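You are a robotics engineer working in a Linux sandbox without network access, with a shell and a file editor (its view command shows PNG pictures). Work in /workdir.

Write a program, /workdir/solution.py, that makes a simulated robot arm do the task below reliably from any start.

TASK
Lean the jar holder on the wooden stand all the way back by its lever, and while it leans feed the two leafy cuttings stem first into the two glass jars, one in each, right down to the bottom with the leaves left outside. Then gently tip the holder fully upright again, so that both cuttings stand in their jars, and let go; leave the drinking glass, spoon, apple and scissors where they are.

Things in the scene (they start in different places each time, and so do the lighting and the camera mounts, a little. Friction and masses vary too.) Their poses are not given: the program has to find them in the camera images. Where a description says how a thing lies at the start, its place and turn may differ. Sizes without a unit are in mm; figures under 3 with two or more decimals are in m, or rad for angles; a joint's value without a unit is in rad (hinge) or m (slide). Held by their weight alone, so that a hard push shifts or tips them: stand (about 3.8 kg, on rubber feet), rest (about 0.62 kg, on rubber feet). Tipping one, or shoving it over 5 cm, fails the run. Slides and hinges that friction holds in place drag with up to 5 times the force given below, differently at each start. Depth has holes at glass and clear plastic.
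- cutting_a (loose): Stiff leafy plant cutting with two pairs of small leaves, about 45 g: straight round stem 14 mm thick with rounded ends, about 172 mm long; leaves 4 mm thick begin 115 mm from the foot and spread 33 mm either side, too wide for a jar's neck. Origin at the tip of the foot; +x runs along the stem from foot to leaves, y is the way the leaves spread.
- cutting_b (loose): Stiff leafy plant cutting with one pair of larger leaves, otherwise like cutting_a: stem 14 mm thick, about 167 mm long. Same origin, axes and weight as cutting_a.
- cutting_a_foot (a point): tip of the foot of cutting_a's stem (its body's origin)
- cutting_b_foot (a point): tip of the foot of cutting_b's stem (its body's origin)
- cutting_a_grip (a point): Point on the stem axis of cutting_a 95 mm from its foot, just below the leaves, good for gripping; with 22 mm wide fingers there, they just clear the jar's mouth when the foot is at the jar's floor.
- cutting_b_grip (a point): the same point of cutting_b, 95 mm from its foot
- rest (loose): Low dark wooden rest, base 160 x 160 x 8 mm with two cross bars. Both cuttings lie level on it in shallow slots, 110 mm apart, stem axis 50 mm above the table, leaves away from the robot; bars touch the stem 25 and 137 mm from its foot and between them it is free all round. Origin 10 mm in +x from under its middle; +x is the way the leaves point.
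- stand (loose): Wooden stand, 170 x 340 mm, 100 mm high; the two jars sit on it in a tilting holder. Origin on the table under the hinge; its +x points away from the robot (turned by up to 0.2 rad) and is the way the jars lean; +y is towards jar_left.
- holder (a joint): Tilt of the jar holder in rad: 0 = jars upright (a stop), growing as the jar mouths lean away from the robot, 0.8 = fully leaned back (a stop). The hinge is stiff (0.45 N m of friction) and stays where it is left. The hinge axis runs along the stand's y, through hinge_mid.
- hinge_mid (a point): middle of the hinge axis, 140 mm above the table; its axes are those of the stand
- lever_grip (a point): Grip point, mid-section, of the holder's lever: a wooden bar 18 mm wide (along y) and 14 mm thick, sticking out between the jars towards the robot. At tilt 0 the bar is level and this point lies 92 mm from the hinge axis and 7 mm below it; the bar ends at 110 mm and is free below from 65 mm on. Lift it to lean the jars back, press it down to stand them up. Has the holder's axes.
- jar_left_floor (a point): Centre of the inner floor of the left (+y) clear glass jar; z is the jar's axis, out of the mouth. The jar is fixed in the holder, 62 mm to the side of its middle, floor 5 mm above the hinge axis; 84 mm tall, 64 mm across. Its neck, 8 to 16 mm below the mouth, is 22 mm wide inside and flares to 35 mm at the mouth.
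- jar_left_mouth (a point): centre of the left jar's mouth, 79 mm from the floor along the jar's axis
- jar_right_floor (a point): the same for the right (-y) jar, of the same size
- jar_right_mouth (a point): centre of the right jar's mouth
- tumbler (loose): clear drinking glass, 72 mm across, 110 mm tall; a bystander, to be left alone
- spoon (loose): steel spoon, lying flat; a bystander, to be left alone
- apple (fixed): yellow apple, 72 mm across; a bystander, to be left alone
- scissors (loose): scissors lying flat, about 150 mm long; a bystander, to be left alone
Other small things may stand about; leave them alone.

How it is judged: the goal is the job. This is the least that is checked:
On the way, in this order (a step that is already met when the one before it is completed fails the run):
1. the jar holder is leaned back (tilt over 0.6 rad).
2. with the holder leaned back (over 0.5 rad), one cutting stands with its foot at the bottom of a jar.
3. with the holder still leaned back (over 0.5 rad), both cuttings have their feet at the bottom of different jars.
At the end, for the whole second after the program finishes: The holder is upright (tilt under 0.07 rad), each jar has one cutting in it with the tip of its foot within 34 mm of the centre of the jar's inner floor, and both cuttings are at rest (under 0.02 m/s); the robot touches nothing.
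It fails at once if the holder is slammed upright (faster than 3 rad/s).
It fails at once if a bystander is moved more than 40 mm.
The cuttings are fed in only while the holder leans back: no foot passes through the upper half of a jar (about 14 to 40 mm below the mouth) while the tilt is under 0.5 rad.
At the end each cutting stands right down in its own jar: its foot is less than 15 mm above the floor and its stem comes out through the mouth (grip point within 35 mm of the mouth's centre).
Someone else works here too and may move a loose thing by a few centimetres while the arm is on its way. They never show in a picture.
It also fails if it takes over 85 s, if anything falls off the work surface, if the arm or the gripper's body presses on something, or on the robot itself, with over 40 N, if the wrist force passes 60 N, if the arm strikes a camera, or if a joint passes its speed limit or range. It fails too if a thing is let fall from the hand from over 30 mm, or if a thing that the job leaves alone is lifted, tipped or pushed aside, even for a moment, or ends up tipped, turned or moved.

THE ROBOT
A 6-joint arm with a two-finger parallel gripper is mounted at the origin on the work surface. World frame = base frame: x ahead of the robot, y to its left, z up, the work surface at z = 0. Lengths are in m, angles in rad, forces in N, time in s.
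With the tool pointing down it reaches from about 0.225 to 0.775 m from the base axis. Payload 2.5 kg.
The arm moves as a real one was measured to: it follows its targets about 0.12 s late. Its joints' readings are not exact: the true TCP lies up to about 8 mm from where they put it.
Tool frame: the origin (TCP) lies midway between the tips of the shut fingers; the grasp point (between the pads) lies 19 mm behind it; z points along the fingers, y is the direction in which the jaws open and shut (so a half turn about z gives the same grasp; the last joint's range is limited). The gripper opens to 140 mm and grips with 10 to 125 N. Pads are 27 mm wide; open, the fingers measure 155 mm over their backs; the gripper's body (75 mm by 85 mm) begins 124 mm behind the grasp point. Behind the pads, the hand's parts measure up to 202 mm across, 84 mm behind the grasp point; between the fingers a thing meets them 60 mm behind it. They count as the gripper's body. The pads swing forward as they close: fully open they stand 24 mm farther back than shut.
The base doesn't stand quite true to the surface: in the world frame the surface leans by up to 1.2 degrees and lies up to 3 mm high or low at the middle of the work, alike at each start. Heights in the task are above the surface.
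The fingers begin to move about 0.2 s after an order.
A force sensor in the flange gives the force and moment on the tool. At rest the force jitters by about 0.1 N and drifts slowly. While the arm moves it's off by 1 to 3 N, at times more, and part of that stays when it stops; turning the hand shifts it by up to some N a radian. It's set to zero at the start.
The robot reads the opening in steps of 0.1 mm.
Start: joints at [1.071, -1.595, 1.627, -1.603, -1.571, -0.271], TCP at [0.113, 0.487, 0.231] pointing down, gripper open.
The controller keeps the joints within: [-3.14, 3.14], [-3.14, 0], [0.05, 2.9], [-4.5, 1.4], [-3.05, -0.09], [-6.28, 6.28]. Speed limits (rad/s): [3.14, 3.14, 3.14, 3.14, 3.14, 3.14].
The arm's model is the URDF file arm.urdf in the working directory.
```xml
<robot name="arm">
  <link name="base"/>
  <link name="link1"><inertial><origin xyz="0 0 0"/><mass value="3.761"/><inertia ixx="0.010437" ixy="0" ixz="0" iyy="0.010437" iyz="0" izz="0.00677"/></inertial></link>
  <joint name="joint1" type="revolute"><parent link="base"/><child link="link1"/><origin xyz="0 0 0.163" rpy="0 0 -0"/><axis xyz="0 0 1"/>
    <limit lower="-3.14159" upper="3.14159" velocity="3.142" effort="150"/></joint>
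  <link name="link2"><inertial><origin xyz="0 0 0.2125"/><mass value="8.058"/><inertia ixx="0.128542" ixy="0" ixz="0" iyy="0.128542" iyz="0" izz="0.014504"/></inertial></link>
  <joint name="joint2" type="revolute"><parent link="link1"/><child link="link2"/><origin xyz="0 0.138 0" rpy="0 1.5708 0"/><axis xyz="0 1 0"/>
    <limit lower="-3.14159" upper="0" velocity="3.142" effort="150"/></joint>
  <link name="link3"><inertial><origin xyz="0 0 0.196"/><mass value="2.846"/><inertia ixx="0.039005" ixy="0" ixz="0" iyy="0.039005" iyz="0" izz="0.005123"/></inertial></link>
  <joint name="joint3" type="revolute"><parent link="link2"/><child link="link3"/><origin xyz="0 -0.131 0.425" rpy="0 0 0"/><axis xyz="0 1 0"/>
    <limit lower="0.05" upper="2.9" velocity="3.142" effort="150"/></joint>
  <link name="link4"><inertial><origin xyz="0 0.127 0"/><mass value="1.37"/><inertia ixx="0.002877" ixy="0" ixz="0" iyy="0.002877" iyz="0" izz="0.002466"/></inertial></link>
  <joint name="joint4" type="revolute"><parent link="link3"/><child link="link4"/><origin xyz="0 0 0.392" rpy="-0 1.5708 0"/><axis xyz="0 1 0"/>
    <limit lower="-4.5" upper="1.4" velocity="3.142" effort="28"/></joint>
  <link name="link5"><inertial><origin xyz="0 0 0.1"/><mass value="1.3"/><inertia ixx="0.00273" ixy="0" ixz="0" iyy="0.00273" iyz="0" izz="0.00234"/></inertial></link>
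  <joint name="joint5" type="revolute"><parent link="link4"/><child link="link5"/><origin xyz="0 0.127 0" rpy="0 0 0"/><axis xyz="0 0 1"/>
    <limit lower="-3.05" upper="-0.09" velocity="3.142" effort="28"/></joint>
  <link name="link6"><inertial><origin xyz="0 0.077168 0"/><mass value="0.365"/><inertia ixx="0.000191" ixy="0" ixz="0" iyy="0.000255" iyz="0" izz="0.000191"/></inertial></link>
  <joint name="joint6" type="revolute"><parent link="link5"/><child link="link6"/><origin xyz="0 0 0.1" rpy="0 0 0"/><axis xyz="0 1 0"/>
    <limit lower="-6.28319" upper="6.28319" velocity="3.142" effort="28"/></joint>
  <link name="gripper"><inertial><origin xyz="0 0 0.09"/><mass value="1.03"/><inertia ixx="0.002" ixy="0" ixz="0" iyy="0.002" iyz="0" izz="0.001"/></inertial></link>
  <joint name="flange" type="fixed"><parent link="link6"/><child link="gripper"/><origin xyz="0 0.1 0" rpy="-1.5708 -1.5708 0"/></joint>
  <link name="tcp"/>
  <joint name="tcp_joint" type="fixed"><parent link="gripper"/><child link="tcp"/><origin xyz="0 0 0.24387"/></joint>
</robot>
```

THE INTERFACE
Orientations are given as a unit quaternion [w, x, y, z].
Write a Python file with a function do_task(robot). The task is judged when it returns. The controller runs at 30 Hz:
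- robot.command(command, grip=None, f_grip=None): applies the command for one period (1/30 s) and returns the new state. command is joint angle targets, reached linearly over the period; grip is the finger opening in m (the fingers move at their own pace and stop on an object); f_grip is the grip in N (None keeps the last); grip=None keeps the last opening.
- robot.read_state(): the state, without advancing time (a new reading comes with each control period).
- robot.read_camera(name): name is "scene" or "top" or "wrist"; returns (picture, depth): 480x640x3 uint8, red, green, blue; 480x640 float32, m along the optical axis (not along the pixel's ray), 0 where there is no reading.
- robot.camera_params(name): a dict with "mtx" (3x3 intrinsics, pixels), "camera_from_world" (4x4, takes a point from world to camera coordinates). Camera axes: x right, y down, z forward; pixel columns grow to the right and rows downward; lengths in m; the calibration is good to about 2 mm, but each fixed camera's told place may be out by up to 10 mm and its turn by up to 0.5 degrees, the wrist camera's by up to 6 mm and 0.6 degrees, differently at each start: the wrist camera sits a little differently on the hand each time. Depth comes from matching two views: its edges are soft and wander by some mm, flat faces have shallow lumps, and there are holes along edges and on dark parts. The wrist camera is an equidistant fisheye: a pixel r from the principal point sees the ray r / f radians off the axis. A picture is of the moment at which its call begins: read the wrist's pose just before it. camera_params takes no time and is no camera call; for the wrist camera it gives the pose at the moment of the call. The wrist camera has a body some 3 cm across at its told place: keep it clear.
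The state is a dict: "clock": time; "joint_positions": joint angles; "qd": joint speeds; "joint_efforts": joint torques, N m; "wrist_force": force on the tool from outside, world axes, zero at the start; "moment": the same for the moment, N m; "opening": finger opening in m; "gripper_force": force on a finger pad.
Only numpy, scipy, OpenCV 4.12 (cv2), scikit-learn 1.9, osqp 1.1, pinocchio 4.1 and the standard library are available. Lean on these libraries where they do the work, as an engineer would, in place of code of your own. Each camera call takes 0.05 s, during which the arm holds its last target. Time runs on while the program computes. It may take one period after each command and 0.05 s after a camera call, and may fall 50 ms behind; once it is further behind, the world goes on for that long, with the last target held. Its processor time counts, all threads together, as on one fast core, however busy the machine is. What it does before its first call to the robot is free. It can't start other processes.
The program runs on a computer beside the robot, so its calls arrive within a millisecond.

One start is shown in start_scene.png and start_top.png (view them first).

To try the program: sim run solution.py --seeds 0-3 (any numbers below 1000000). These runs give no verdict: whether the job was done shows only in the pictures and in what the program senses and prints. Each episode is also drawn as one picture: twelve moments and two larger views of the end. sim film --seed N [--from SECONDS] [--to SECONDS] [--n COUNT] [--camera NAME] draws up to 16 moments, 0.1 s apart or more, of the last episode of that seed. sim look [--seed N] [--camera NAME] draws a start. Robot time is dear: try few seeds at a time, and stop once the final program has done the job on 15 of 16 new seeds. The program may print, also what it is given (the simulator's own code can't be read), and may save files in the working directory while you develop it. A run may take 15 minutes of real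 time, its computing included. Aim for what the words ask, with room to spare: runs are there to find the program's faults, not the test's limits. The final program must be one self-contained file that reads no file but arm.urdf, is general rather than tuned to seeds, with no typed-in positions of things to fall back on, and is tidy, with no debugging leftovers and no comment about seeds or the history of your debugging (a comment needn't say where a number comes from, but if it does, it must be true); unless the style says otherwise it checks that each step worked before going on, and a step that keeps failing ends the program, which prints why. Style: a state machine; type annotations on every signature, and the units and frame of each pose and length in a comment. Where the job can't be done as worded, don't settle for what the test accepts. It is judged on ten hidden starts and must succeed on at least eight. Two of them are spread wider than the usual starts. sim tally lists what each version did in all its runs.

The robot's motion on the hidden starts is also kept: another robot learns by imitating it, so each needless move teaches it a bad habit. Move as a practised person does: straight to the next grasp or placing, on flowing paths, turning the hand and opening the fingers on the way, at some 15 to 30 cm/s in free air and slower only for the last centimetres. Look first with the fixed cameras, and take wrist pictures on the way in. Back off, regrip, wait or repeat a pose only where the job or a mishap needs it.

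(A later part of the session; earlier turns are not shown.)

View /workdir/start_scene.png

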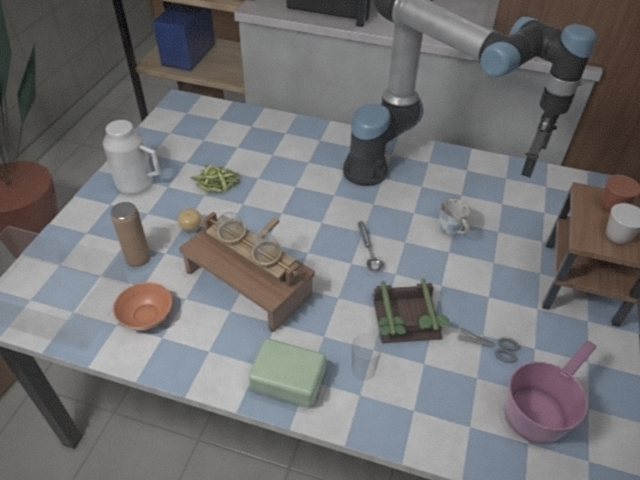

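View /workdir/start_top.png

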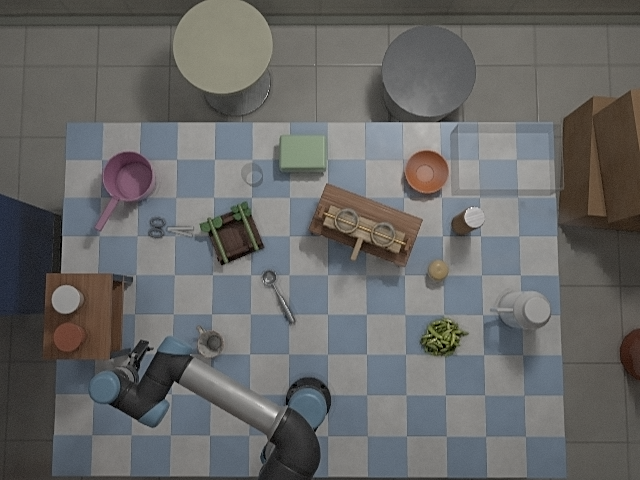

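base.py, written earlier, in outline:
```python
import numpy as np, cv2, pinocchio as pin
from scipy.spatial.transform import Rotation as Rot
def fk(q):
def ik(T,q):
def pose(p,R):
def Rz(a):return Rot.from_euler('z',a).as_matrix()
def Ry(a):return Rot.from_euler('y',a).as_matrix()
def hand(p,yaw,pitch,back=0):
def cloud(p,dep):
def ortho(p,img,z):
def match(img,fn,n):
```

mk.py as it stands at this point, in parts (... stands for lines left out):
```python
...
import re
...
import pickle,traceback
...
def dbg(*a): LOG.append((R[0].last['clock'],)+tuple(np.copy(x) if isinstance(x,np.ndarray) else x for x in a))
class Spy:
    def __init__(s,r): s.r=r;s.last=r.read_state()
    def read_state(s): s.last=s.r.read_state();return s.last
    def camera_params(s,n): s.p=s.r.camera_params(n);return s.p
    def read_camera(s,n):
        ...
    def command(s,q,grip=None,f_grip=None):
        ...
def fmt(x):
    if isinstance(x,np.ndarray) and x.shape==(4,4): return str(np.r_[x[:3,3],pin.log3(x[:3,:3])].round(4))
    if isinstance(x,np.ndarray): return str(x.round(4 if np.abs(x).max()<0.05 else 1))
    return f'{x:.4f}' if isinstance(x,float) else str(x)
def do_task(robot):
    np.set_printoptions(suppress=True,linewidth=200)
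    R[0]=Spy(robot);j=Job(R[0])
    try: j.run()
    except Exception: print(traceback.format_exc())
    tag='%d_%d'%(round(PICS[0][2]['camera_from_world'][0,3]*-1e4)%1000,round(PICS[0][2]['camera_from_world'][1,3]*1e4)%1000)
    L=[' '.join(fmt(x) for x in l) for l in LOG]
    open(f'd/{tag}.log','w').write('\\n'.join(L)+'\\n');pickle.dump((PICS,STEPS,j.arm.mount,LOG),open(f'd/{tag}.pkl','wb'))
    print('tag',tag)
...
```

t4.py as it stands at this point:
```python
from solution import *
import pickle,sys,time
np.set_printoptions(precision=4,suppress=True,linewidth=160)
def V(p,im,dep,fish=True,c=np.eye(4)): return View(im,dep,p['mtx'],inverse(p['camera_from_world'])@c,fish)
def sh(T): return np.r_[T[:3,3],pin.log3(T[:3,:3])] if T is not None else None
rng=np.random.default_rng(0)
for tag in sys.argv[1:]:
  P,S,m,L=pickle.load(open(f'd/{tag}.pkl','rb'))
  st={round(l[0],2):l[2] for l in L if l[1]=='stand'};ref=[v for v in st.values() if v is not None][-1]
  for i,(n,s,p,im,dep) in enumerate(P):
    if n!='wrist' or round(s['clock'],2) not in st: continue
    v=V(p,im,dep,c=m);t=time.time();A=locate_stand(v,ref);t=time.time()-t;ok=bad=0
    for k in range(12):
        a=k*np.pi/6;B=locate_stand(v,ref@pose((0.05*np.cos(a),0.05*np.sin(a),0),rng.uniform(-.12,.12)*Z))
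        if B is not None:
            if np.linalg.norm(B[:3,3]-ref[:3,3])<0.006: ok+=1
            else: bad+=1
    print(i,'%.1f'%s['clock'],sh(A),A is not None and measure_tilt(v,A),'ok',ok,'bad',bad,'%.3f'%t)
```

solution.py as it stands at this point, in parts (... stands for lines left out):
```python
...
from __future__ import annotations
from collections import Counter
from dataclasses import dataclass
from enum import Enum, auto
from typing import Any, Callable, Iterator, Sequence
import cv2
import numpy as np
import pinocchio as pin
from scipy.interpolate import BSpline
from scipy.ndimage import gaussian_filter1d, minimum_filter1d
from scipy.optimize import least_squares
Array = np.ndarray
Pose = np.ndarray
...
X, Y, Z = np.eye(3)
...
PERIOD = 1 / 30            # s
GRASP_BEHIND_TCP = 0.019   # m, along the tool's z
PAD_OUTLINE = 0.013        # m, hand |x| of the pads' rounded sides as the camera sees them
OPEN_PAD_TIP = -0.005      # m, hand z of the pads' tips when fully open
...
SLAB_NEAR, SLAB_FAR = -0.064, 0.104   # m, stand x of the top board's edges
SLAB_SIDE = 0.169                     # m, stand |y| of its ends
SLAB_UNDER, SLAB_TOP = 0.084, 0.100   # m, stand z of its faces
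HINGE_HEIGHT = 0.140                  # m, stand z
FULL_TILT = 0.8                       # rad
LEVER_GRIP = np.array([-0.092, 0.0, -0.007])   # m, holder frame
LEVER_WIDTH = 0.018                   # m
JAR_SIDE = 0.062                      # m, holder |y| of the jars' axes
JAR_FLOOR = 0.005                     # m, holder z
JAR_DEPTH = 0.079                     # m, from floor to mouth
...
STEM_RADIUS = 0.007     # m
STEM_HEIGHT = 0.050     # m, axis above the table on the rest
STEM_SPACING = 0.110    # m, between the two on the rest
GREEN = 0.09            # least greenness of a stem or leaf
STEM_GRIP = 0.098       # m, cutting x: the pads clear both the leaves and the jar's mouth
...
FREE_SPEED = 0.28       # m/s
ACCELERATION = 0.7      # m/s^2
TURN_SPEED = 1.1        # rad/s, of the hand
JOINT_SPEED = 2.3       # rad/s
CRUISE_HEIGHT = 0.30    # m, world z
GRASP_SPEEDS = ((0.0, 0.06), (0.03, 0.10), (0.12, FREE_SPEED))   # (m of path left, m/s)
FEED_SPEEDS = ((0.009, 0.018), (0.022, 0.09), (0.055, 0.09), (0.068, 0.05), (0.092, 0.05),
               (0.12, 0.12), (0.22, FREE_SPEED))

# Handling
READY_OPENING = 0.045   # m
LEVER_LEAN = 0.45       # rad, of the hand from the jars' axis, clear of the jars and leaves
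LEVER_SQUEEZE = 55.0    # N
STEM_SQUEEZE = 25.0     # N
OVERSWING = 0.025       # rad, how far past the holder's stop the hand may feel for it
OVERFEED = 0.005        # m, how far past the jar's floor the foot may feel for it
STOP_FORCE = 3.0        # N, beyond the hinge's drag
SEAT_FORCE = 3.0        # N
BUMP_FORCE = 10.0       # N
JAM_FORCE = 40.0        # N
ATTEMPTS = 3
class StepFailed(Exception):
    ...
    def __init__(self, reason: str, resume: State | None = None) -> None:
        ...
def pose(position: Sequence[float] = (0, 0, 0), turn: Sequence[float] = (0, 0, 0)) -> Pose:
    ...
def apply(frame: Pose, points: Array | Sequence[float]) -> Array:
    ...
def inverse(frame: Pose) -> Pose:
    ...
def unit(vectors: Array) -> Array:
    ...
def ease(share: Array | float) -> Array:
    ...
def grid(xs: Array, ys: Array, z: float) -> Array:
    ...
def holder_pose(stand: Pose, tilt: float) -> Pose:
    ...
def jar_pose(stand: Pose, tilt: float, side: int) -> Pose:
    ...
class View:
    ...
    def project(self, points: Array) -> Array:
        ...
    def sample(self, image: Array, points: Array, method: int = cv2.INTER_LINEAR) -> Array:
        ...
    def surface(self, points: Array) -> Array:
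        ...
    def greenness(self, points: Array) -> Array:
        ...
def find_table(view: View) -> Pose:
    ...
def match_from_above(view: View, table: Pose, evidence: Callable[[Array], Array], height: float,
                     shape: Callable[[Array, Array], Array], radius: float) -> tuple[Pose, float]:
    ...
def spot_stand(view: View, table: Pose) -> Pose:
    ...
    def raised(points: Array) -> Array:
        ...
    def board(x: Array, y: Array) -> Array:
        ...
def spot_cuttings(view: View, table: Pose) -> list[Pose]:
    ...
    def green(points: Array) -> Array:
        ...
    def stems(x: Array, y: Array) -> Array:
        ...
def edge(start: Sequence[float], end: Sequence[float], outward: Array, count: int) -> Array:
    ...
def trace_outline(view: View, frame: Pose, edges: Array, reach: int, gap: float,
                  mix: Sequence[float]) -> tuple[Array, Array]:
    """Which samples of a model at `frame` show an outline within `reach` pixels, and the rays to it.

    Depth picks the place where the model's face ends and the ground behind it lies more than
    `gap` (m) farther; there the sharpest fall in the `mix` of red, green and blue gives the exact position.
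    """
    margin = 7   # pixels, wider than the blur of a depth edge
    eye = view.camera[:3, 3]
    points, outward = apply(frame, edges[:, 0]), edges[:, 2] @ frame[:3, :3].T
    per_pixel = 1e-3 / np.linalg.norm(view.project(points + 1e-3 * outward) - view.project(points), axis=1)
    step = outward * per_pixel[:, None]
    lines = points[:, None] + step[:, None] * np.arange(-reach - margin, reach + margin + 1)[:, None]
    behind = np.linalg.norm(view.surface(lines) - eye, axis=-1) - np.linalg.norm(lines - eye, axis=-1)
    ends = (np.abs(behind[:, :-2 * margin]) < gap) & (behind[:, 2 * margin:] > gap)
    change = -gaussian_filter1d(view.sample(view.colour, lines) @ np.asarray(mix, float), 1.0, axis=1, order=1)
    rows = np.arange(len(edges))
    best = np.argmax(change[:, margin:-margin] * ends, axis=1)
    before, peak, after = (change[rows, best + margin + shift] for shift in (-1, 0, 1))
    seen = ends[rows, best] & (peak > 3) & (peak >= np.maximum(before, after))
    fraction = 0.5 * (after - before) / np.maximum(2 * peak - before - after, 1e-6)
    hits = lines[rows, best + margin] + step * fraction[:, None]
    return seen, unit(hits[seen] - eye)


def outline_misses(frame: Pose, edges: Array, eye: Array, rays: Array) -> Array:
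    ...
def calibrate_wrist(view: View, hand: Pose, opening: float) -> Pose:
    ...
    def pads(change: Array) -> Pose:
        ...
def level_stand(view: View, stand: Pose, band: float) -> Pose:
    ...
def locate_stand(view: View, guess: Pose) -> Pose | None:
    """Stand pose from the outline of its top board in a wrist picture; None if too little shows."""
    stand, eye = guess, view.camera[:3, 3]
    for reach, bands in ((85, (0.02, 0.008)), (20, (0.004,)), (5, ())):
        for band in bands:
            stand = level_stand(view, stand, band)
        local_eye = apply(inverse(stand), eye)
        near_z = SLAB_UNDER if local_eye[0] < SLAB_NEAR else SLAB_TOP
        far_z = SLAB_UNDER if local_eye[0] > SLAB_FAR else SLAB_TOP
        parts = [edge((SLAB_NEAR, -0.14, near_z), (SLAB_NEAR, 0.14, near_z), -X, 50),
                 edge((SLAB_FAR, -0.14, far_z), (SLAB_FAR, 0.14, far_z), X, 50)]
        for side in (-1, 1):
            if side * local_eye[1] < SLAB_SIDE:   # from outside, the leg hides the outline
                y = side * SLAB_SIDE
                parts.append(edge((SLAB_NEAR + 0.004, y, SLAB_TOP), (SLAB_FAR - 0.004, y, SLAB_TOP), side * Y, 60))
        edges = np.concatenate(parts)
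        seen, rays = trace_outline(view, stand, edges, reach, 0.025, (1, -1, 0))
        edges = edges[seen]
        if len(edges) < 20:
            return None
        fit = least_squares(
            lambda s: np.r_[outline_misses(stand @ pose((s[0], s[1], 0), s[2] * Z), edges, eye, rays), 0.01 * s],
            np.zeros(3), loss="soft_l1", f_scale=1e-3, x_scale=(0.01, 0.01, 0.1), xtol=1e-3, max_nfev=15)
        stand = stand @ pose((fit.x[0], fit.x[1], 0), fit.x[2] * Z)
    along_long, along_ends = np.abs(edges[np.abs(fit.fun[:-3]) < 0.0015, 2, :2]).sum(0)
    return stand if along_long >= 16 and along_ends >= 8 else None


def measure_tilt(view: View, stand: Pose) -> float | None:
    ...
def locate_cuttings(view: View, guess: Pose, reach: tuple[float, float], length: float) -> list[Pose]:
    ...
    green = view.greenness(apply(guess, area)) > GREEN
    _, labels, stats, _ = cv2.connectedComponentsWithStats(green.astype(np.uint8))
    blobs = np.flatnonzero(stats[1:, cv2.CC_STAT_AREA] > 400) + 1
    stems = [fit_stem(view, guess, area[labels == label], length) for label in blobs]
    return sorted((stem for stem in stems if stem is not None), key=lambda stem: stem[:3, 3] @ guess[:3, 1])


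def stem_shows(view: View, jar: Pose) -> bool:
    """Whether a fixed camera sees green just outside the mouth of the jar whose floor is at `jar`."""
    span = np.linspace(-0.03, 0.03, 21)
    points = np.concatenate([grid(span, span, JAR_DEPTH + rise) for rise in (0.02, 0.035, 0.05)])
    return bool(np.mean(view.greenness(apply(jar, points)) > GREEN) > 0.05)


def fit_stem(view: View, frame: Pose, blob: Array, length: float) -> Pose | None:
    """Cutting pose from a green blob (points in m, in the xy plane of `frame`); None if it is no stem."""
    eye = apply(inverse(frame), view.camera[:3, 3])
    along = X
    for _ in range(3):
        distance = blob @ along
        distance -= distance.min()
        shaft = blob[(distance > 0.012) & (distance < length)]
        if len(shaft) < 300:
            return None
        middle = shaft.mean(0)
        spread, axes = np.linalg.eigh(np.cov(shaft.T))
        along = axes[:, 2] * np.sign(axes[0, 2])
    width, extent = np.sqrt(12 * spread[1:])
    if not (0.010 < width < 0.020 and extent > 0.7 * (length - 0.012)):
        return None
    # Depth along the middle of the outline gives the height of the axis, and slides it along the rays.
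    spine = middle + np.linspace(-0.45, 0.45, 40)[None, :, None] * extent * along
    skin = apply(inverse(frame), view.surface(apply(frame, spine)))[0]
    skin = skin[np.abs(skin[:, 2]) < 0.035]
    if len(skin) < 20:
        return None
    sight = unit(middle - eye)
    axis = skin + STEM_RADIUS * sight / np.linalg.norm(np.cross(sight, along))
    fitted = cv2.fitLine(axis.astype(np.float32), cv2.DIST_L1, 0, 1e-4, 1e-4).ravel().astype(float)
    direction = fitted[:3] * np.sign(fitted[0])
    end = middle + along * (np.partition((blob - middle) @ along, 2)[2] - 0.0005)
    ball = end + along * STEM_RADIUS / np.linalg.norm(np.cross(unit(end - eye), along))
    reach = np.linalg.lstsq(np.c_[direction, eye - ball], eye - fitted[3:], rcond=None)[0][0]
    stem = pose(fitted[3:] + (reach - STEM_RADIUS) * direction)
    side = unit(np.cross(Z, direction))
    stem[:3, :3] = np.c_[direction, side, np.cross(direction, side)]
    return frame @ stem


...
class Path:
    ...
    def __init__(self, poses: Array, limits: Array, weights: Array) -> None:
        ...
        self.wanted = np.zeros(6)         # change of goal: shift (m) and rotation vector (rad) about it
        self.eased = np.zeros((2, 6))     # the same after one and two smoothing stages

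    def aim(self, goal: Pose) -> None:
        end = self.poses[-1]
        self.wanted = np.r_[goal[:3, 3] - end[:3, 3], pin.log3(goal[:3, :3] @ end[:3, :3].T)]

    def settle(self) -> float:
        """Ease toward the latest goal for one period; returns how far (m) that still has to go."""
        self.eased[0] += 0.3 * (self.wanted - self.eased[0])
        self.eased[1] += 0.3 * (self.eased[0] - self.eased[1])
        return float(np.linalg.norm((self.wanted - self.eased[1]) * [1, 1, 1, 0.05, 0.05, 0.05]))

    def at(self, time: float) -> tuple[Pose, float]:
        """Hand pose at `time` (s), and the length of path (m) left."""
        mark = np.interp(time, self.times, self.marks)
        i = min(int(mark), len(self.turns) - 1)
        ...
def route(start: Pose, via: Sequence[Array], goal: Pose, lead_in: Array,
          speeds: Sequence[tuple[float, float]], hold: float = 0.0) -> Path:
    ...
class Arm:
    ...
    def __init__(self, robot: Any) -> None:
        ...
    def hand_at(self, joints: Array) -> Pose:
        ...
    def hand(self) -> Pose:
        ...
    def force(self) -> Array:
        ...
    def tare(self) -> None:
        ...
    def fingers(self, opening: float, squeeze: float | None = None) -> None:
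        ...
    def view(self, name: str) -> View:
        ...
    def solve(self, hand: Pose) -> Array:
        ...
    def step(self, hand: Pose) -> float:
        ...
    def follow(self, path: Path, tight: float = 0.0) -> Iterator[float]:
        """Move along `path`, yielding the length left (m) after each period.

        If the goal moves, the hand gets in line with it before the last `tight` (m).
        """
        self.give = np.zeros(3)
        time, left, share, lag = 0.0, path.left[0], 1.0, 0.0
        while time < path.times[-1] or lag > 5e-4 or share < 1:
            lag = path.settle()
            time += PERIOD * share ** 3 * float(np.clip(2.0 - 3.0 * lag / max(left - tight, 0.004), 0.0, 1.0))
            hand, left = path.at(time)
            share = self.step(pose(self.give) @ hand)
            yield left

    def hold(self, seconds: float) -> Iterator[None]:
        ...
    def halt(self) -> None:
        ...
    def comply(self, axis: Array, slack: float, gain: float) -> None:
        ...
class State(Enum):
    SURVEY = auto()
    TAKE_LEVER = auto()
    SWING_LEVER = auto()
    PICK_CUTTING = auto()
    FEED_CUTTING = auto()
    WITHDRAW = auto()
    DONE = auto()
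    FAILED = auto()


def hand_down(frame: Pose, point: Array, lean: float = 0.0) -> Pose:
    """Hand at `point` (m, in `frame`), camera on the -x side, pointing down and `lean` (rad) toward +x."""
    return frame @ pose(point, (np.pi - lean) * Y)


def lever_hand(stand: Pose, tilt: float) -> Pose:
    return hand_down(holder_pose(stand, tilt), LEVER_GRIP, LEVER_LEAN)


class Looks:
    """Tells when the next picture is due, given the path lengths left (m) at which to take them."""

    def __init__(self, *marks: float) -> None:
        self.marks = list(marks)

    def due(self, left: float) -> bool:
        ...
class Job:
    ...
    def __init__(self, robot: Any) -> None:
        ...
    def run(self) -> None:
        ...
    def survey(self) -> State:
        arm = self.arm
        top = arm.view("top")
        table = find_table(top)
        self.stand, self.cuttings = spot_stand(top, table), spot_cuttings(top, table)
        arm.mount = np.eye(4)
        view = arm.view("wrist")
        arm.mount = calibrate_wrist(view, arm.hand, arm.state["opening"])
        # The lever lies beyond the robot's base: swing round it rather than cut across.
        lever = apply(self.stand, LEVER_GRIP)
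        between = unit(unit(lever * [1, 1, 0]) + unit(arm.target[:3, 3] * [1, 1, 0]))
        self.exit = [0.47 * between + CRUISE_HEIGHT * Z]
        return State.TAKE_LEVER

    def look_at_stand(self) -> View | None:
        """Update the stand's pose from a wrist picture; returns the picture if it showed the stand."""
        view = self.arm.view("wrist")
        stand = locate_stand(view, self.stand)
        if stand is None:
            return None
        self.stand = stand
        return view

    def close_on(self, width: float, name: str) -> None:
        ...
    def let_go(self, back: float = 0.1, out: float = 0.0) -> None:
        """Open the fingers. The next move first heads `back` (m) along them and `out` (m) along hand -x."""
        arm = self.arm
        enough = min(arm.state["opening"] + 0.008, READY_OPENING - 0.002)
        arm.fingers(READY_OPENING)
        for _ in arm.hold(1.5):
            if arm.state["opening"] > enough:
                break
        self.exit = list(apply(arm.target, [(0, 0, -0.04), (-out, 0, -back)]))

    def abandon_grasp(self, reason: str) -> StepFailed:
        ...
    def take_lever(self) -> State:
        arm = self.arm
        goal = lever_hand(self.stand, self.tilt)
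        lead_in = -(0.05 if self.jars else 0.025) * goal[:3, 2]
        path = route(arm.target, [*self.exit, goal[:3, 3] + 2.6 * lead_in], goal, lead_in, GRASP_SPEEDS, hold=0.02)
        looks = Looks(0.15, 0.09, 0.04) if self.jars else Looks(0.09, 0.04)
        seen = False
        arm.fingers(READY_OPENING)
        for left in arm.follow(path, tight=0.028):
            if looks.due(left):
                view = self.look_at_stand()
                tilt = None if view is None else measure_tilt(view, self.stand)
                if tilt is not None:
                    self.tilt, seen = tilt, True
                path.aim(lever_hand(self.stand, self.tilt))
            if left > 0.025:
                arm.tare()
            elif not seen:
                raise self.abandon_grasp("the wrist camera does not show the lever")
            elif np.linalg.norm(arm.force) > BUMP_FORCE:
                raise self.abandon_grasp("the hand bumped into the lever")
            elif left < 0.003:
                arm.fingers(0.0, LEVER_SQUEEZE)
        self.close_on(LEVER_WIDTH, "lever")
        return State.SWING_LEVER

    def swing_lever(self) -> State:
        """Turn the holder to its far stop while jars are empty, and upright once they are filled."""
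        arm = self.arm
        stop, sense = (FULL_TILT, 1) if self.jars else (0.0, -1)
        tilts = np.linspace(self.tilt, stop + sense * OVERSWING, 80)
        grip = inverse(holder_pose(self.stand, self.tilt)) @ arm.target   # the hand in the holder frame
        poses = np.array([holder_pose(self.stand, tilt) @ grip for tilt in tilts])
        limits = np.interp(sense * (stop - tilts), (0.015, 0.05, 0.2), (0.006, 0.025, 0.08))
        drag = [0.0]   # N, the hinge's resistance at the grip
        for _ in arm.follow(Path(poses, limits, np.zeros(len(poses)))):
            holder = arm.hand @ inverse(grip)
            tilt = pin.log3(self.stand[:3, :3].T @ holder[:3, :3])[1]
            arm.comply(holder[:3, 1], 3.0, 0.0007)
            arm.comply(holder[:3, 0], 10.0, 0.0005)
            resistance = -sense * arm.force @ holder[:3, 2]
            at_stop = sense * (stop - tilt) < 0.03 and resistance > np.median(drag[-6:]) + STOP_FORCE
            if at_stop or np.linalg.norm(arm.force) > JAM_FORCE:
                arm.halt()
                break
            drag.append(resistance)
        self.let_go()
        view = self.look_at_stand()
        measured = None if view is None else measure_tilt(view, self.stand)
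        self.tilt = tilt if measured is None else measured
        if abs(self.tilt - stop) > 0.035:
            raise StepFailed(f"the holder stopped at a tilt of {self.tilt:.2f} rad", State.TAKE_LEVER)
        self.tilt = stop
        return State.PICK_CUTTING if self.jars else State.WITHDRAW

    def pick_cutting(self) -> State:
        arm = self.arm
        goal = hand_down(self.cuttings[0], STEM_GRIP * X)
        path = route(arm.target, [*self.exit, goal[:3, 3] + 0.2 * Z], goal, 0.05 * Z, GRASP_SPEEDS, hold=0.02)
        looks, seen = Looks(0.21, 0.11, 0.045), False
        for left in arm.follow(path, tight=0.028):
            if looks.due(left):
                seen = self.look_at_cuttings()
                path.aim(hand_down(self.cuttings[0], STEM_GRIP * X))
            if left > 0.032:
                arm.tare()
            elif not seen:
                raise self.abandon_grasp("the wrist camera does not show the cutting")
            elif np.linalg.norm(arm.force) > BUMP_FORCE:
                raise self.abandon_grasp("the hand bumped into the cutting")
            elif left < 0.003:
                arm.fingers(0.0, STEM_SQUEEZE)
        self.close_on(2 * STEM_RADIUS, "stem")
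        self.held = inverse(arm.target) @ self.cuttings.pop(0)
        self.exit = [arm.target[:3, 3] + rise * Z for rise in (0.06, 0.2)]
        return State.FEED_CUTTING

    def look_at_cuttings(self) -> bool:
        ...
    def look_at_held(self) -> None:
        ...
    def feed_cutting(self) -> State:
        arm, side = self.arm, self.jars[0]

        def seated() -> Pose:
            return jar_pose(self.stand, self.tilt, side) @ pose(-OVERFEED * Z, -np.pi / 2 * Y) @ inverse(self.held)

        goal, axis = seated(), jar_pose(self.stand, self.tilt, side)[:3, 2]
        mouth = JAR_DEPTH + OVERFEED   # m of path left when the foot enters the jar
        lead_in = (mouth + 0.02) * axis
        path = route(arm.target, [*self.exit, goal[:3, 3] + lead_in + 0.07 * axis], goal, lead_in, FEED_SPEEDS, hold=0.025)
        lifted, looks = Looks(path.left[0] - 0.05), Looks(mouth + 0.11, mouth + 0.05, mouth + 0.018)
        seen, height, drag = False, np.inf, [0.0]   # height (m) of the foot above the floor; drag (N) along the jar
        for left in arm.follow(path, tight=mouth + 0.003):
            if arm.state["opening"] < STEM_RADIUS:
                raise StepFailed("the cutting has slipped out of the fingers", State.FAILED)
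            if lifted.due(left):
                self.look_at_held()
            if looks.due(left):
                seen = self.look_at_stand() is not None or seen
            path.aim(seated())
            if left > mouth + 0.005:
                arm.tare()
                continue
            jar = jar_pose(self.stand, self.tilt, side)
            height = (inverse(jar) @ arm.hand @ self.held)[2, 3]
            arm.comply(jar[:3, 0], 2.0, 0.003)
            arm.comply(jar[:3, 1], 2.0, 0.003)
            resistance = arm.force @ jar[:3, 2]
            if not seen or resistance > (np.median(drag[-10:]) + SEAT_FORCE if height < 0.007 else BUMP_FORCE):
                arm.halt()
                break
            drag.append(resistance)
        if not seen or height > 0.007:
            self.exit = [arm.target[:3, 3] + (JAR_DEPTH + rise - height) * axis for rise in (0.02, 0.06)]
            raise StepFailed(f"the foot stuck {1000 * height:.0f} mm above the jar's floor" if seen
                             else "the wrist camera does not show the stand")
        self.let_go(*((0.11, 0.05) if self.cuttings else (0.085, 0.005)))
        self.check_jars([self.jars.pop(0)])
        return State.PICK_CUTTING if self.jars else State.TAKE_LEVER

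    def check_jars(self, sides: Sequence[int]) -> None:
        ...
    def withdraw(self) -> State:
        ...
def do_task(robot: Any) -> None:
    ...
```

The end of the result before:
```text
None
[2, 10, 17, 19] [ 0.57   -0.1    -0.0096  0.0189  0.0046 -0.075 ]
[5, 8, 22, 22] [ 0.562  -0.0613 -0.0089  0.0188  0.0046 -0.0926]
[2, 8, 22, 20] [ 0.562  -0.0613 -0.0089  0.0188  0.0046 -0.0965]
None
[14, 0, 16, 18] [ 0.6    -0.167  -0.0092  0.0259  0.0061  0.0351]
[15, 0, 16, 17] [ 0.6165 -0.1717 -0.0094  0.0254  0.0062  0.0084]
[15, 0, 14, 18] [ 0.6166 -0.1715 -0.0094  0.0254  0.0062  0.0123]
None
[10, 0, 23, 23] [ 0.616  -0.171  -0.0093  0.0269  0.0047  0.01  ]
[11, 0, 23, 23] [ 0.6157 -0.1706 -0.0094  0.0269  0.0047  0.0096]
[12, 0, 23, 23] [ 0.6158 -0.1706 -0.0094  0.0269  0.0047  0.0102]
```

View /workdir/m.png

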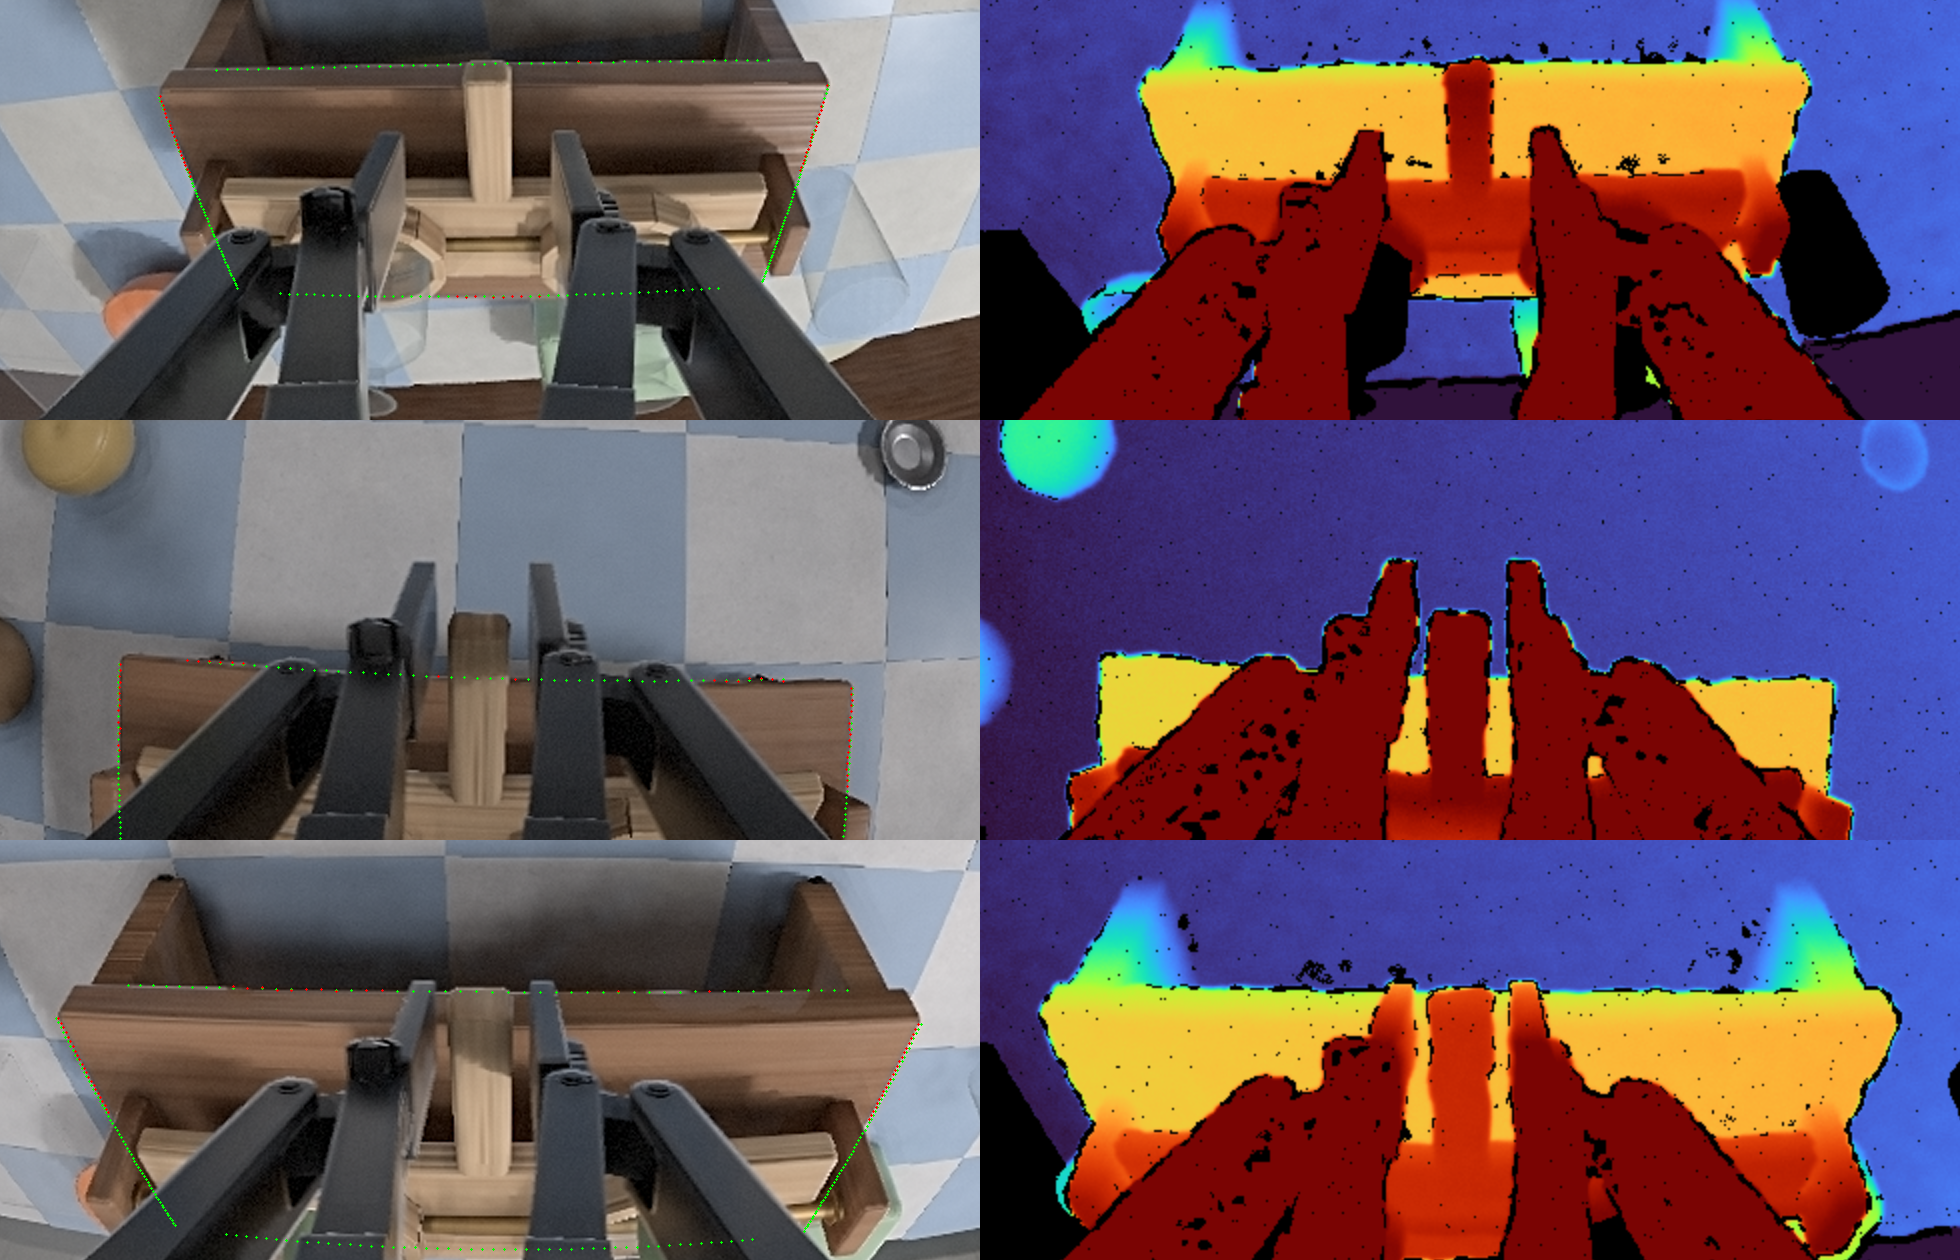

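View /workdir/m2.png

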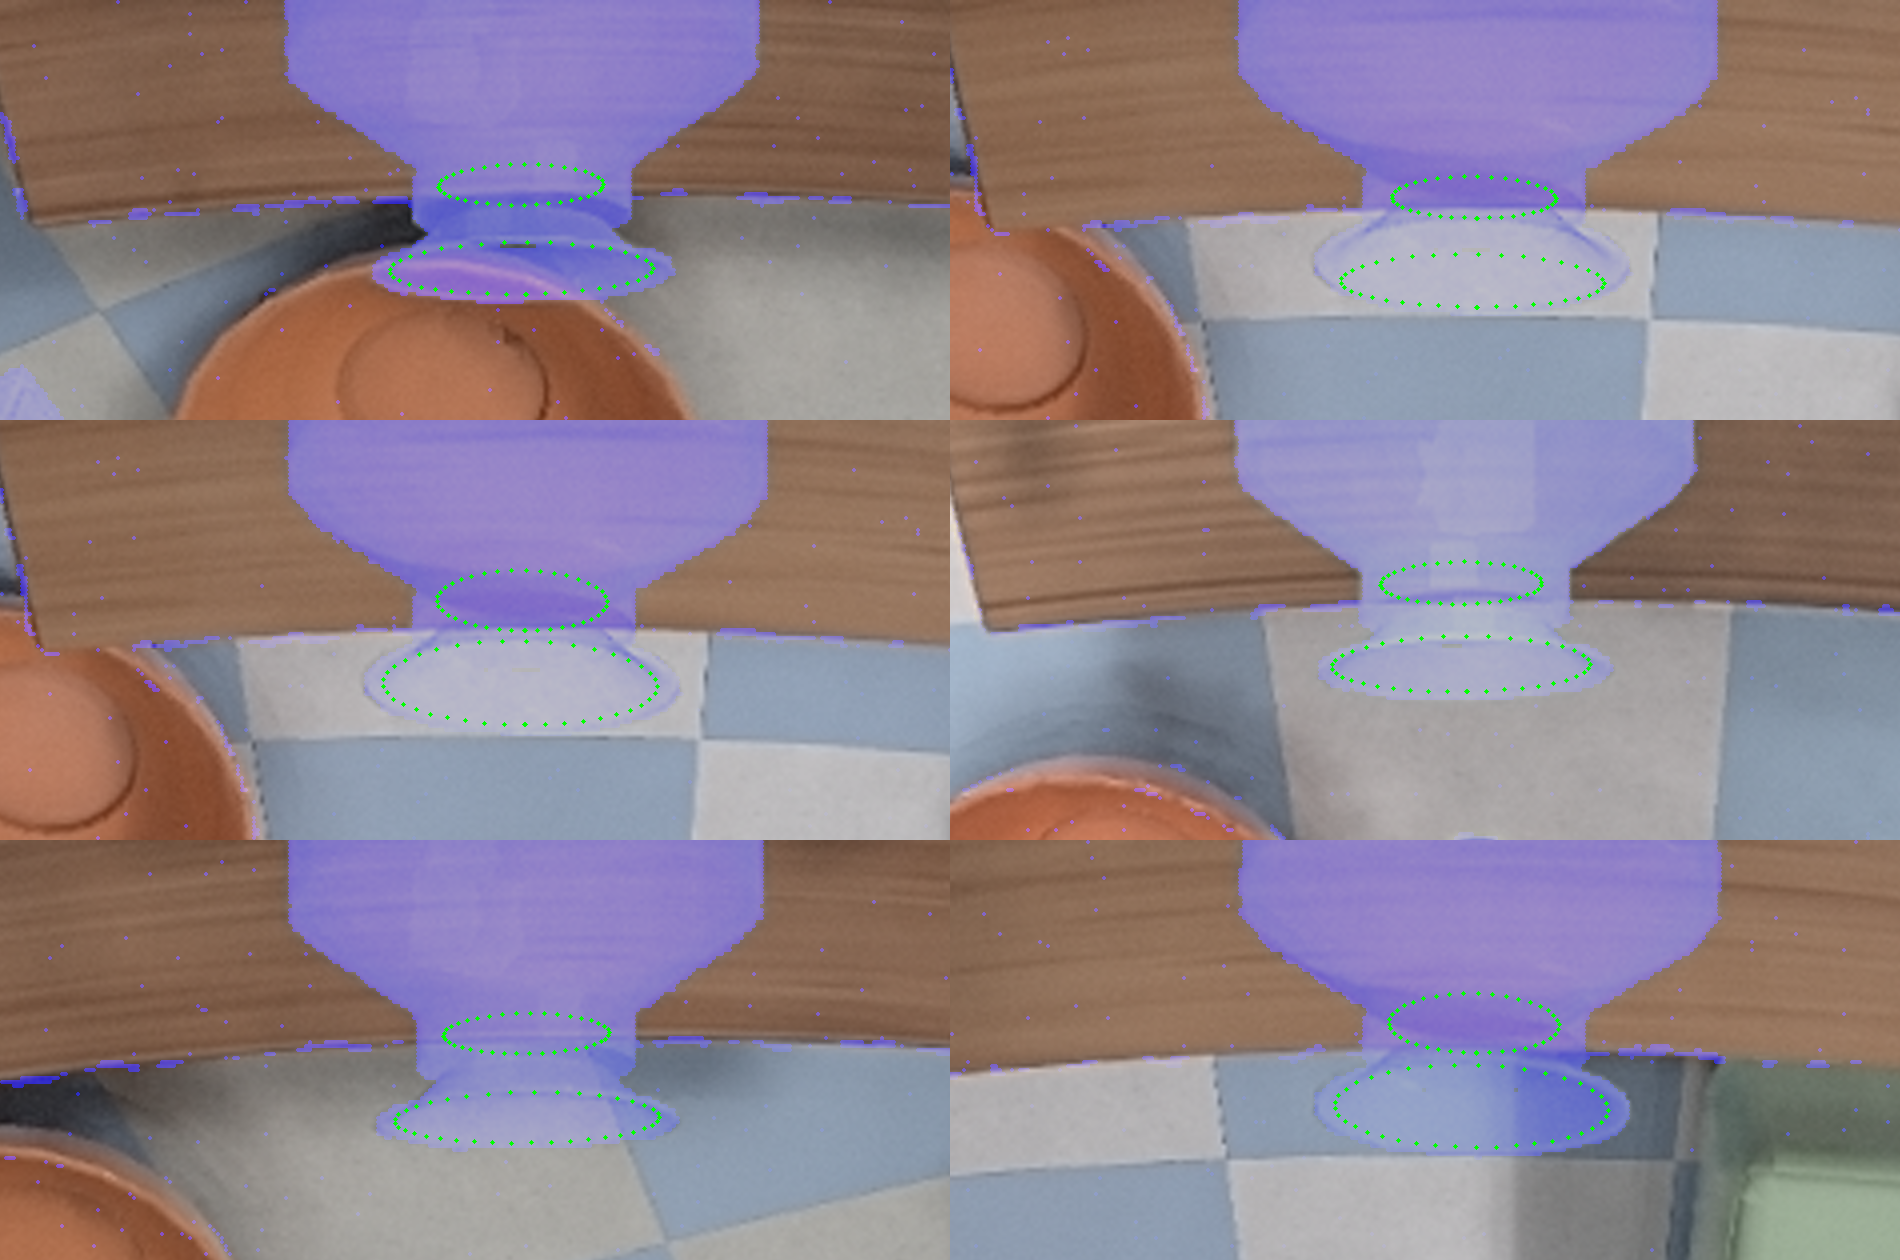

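```bash
cd /workdir; cat > ed.py <<'E'
s=open('src.py').read()
def rep(a,b):
    global s
    assert s.count(a)>=1,a
    s=s.replace(a,b)
def between(a,b,new):
    global s
    i=s.index(a);j=s.index(b,i);s=s[:i]+new+s[j:]
def save(): open('src.py','w').write(s)
E
python3 - <<'E'
exec(open('ed.py').read())
rep("(peak > 3)","(peak > 1.2)");rep("np.asarray(mix, float), 1.0,","np.asarray(mix, float), 1.2,")
rep("-0.14, near_z), (SLAB_NEAR, 0.14, near_z), -X, 50","-0.16, near_z), (SLAB_NEAR, 0.16, near_z), -X, 70")
rep("-0.14, far_z), (SLAB_FAR, 0.14, far_z), X, 50","-0.16, far_z), (SLAB_FAR, 0.16, far_z), X, 70")
rep("along_long >= 16","along_long >= 14")
between("def stem_shows","def fit_stem",'''def cutting_shows(view: View, jar: Pose) -> bool:
    """Whether a fixed camera sees green above the mouth of the jar whose floor is at `jar`."""
    span = np.linspace(-0.04, 0.04, 21)
    points = np.concatenate([grid(span, span, JAR_DEPTH + rise) for rise in (0.03, 0.05, 0.07)])
    return bool(np.mean(view.greenness(apply(jar, points)) > GREEN / 2) > 0.04)


''')
rep("READY_OPENING = 0.045   # m","READY_OPENING = 0.075   # m, on the way to a grasp\nRELEASE_OPENING = 0.04  # m")
rep('''    def settle(self) -> float:
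        """Ease toward the latest goal for one period; returns how far (m) that still has to go."""
        self.eased[0] += 0.3 * (self.wanted - self.eased[0])
        self.eased[1] += 0.3 * (self.eased[0] - self.eased[1])
        return''','''    def settle(self) -> None:
        """Ease toward the latest goal for one period."""
        self.eased[0] += 0.28 * (self.wanted - self.eased[0])
        self.eased[1] += 0.28 * (self.eased[0] - self.eased[1])

    @property
    def lag(self) -> float:
        """How far (m) the path's end still is from the latest goal; a turn counts at a radius of 5 cm."""
        return''')
rep("time, left, share, lag = 0.0, path.left[0], 1.0, 0.0","time, left, share = 0.0, path.left[0], 1.0")
rep("or lag > 5e-4 or","or path.lag > 5e-4 or");rep("            lag = path.settle()\n","            path.settle()\n");rep("3.0 * lag / max","3.0 * path.lag / max")
between("    def look_at_stand","    def swing_lever",'''    def update_stand(self, view: View) -> bool:
        """Update the stand's pose from a wrist picture; returns whether it showed the stand."""
        stand = locate_stand(view, self.stand)
        dbg('stand', stand)
        if stand is not None:
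            self.stand = stand
        return stand is not None

    def look_at_lever(self) -> bool:
        """Update the stand and the holder's tilt from a wrist picture; returns whether it showed both."""
        view = self.arm.view("wrist")
        located = self.update_stand(view)
        tilt = measure_tilt(view, self.stand)
        dbg('tilt', tilt)
        if tilt is not None:
            self.tilt = tilt
        return located and tilt is not None

    def grasp(self, name: str, path: Path, looks: Looks, look: Callable[[], bool], goal: Callable[[], Pose],
              width: float, squeeze: float) -> None:
        """Follow `path`, re-aiming it at `goal` after each `look`, and grip `width` (m) with `squeeze` (N)."""
        arm, seen, closing = self.arm, False, False
        for left in arm.follow(path, tight=ASTRIDE):
            if left < path.left[0] - 0.05 and not closing:
                arm.fingers(READY_OPENING)
            if looks.due(left):
                seen = look() or seen
                path.aim(goal())
            if left > ASTRIDE + 0.005:
                arm.tare()
            elif not seen:
                raise self.abandon_grasp(f"the wrist camera does not show the {name}")
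            elif not closing and np.linalg.norm(arm.force) > BUMP_FORCE:
                raise self.abandon_grasp(f"the hand bumped into the {name}")
            elif left < 0.005 and path.lag < 0.002:
                closing = True
                arm.fingers(0.0, squeeze)
        for _ in arm.hold(2.0):
            arm.comply(arm.target[:3, 1], 2.0, 0.002)
            if arm.state["gripper_force"] > 0.6 * squeeze:
                break
        dbg('closed', arm.state["opening"], arm.give, arm.force)
        if abs(arm.state["opening"] - width) > 0.005:
            raise self.abandon_grasp(f"the fingers stopped at {1000 * arm.state['opening']:.0f} mm, not on the {name}")

    def abandon_grasp(self, reason: str) -> StepFailed:
        self.arm.halt()
        self.let_go()
        return StepFailed(reason)

    def let_go(self, back: float = 0.1, out: float = 0.0) -> None:
        """Open the fingers. The next move first heads `back` (m) along them and `out` (m) along hand -x."""
        arm = self.arm
        arm.fingers(max(RELEASE_OPENING, arm.state["opening"]))
        for _ in arm.hold(1.5):
            if arm.state["opening"] > 0.7 * RELEASE_OPENING:
                break
        else:
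            raise StepFailed("the fingers do not open", State.FAILED)
        self.exit = list(apply(arm.target, [(0, 0, -0.04), (-out, 0, -back)]))

    def take_lever(self) -> State:
        def goal() -> Pose:
            return hand_down(holder_pose(self.stand, self.tilt), LEVER_GRIP, LEVER_LEAN)

        lead_in = -(0.05 if self.jars else 0.03) * goal()[:3, 2]
        via = [*self.exit, goal()[:3, 3] + 2.4 * lead_in]
        path = route(self.arm.target, via, goal(), lead_in, GRASP_SPEEDS, hold=0.02)
        looks = Looks(0.14 if self.jars else 0.09, *CLOSE_LOOKS)
        self.grasp("lever", path, looks, self.look_at_lever, goal, LEVER_WIDTH, LEVER_SQUEEZE)
        return State.SWING_LEVER

''')
between("def lever_hand","class Looks","")
between('''        view = self.look_at_stand()
        measured''','''        if abs(self.tilt - stop)''','''        self.tilt = tilt
        self.look_at_lever()
''')
between("    def pick_cutting","        self.held = inverse(arm.target)",'''    def pick_cutting(self) -> State:
        def goal() -> Pose:
            return hand_down(self.cuttings[0], STEM_GRIP * X)

        arm = self.arm
        path = route(arm.target, [*self.exit, goal()[:3, 3] + 0.2 * Z], goal(), 0.05 * Z, GRASP_SPEEDS, hold=0.02)
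        self.grasp("cutting", path, Looks(0.16, *CLOSE_LOOKS), self.look_at_cuttings, goal, 2 * STEM_RADIUS, STEM_SQUEEZE)
''')
rep("seen = self.look_at_stand() is not None or seen","seen = self.update_stand(arm.view(\"wrist\")) or seen")
rep("LEVER_LEAN =","ASTRIDE = 0.028         # m of path left when the fingertips come level with what they grasp\nCLOSE_LOOKS = (0.065, 0.035, 0.008)   # m of path left at the last pictures before a grasp\nLEVER_LEAN =")
between("        seen, height, drag = False","        for left in arm.follow(path, tight=mouth",'''        seen = False
        drag = [0.0]   # N, resistance along the jar's axis
''')
between("            if not seen or resistance >","def do_task",'''            if height < 0.007 and resistance > np.median(drag[-10:]) + SEAT_FORCE:
                break
            if not seen:
                raise self.abandon_feed("the wrist camera does not show the stand", jar)
            if np.linalg.norm(arm.force) > BUMP_FORCE:
                raise self.abandon_feed(f"the foot stuck {1000 * height:.0f} mm above the jar's floor", jar)
            drag.append(resistance)
        else:
            raise self.abandon_feed("the foot did not meet the jar's floor", jar)
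        arm.halt()
        self.jars.pop(0)
        if self.jars:
            self.let_go(back=0.11, out=0.05)
            return State.PICK_CUTTING
        self.let_go(back=0.085, out=0.005)
        return State.TAKE_LEVER

    def abandon_feed(self, reason: str, jar: Pose) -> StepFailed:
        """Draw the stem straight out of the jar whose floor is at `jar`."""
        arm = self.arm
        arm.halt()
        height = (inverse(jar) @ arm.target @ self.held)[2, 3]
        self.slide((JAR_DEPTH + 0.035 - height) * jar[:3, 2])
        self.exit = []
        return StepFailed(reason)

    def slide(self, shift: Array) -> None:
        """Move the hand in a straight line by `shift` (m)."""
        start = self.arm.target
        for _ in self.arm.follow(route(start, [], pose(shift) @ start, -0.1 * shift, [(0.0, FREE_SPEED)])):
            pass

    def withdraw(self) -> State:
        self.slide(-0.08 * self.arm.target[:3, 2])
        view = self.arm.view("scene")
        if not all(cutting_shows(view, jar_pose(self.stand, self.tilt, side)) for side in (-1, 1)):
            raise StepFailed("the scene camera does not show a cutting in each jar", State.FAILED)
        return State.DONE


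''')
rep("        self.exit = [0.47 * between","        arm.fingers(READY_OPENING)\n        self.exit = [0.47 * between")
save()
E
python3 mk.py; python3 t4.py 198_496 850_477 51_625; cat > t6.py <<'E'
exec(open('t4.py').read().split('rng=')[0])
from base import fk
for tag in sys.argv[1:]:
    P,S,m,L=pickle.load(open(f'd/{tag}.pkl','rb'));ref=[l[2] for l in L if l[1]=='stand' and l[2] is not None][-1]
    if P[-1][0]=='scene':
      v=V(*P[-1][2:],fish=False);span=np.linspace(-.04,.04,21);pts=np.concatenate([grid(span,span,JAR_DEPTH+r) for r in (.03,.05,.07)])
      print(tag,[np.mean(v.greenness(apply(jar_pose(ref,0,sd),pts))>GREEN/2).round(3) for sd in (-1,1)],end=' ')
    T={round(l[0],3):l for l in L if l[1]=='  sw'};tq=[[],[]];hinge=apply(ref,[0,0,.14])
    for q,g,s in S:
        l=T.get(round(s['clock'],3))
        if l and .3<l[2]<.6:
            fl=apply(fk(s['joint_positions']),[0,0,-.24387]);tq[int(s['clock']>15)].append((s['moment']+np.cross(fl-hinge,s['wrist_force']))@ref[:3,1])
    print('hinge',[np.round(np.median(t),2) for t in tq if t])
E
python3 t6.py 208_491 198_496 850_477
```

```text
2 2.9 [ 0.5616 -0.2087 -0.0118  0.015   0.0089 -0.3372] None ok 12 bad 0 0.055
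3 3.1 [ 0.5624 -0.2081 -0.0116  0.0164  0.0076 -0.3346] 0.11490510469856181 ok 12 bad 0 0.040
4 3.5 [ 0.5626 -0.2077 -0.0112  0.0156  0.0073 -0.3328] 0.11343929301103799 ok 10 bad 0 0.031
5 6.7 [ 0.5623 -0.2082 -0.0106  0.0112  0.0082 -0.3278] 0.8107209241986904 ok 11 bad 0 0.037
10 12.9 [ 0.5647 -0.2067 -0.0105  0.0172  0.0083 -0.3339] None ok 12 bad 0 0.040
11 13.2 [ 0.5653 -0.2064 -0.0103  0.0177  0.0081 -0.3343] None ok 12 bad 0 0.047
12 13.6 [ 0.5655 -0.2062 -0.0101  0.0186  0.0086 -0.334 ] None ok 12 bad 0 0.038
18 22.8 [ 0.5632 -0.207  -0.01    0.0155  0.0101 -0.3337] 0.7944750509149574 ok 7 bad 0 0.035
19 23.1 [ 0.564  -0.2068 -0.0102  0.0161  0.0093 -0.3338] None ok 12 bad 0 0.035
20 23.5 [ 0.5642 -0.2065 -0.0102  0.0174  0.0087 -0.3339] None ok 12 bad 0 0.037
22 26.7 [ 0.5631 -0.2085 -0.0113  0.0129  0.0086 -0.3312] 0.8128939076595088 ok 12 bad 0 0.036
23 27.2 [ 0.5625 -0.2088 -0.0108  0.011   0.0081 -0.329 ] 0.8112569301771722 ok 12 bad 0 0.037
24 30.1 [ 0.5619 -0.2069 -0.0106  0.0163  0.0071 -0.3336] -9.341202567378186e-06 ok 12 bad 0 0.039
2 2.9 [ 0.5994 -0.1676 -0.0111  0.0266  0.0047  0.0327] 0.14165576382479886 ok 0 bad 12 0.037
3 3.1 [ 0.599  -0.1676 -0.0103  0.0275  0.0043  0.0353] 0.13987097723361064 ok 0 bad 12 0.036
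4 3.5 [ 0.5982 -0.167  -0.0099  0.028   0.005   0.0344] 0.1414794785310886 ok 0 bad 12 0.041
5 6.6 [ 0.6167 -0.1716 -0.0095  0.0256  0.0062  0.0107] 0.6895925236976999 ok 12 bad 0 0.038
10 13.1 [ 0.6186 -0.1724 -0.0094  0.0237  0.0053  0.0102] None ok 12 bad 0 0.028
11 13.4 [ 0.6184 -0.1723 -0.0086  0.0247  0.0057  0.0116] None ok 12 bad 0 0.032
12 13.8 [ 0.6176 -0.1719 -0.0081  0.0245  0.0055  0.0117] None ok 12 bad 0 0.036
18 23.0 [ 0.6189 -0.1725 -0.0102  0.0228  0.0059  0.0107] None ok 7 bad 0 0.038
19 23.4 [ 0.6184 -0.1728 -0.0095  0.0232  0.0073  0.012 ] None ok 11 bad 0 0.038
20 23.7 [ 0.618  -0.1723 -0.0096  0.024   0.0047  0.0124] None ok 12 bad 0 0.041
22 26.9 [ 0.6167 -0.1713 -0.0101  0.0258  0.0062  0.0108] 0.700691465077002 ok 12 bad 0 0.036
23 27.4 [ 0.6163 -0.1715 -0.0097  0.026   0.0061  0.0108] 0.6996991036325809 ok 12 bad 0 0.038
24 30.1 [ 0.6159 -0.1706 -0.0094  0.0269  0.0048  0.0148] -0.0005911344131637196 ok 12 bad 0 0.039
2 2.9 [ 0.5297 -0.1931 -0.0095  0.0226  0.0024 -0.0064] 0.18722943373621587 ok 12 bad 0 0.039
3 3.1 [ 0.5297 -0.1931 -0.0093  0.023   0.0012 -0.0086] None ok 12 bad 0 0.035
4 3.5 [ 0.5295 -0.1929 -0.0092  0.023   0.0011 -0.0089] 0.1863907036914843 ok 12 bad 0 0.038
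5 6.4 [ 0.5289 -0.1945 -0.0087  0.02    0.0027 -0.0085] 0.802948497858071 ok 12 bad 0 0.036
10 11.9 [ 0.5311 -0.193  -0.0091  0.0208  0.001  -0.0085] None ok 12 bad 0 0.031
11 12.3 [ 0.5319 -0.1934 -0.0091  0.0212 -0.0013 -0.0069] None ok 12 bad 0 0.037
12 12.6 [ 0.5316 -0.1932 -0.0088  0.0222 -0.0008 -0.0076] None ok 12 bad 0 0.030
208_491 [np.float64(0.089), np.float64(0.11)] hinge [np.float64(0.46), np.float64(0.77)]
198_496 [np.float64(0.243), np.float64(0.108)] hinge [np.float64(-0.76), np.float64(0.06)]
850_477 [np.float64(0.197), np.float64(0.159)] hinge [np.float64(0.66), np.float64(0.86)]
```

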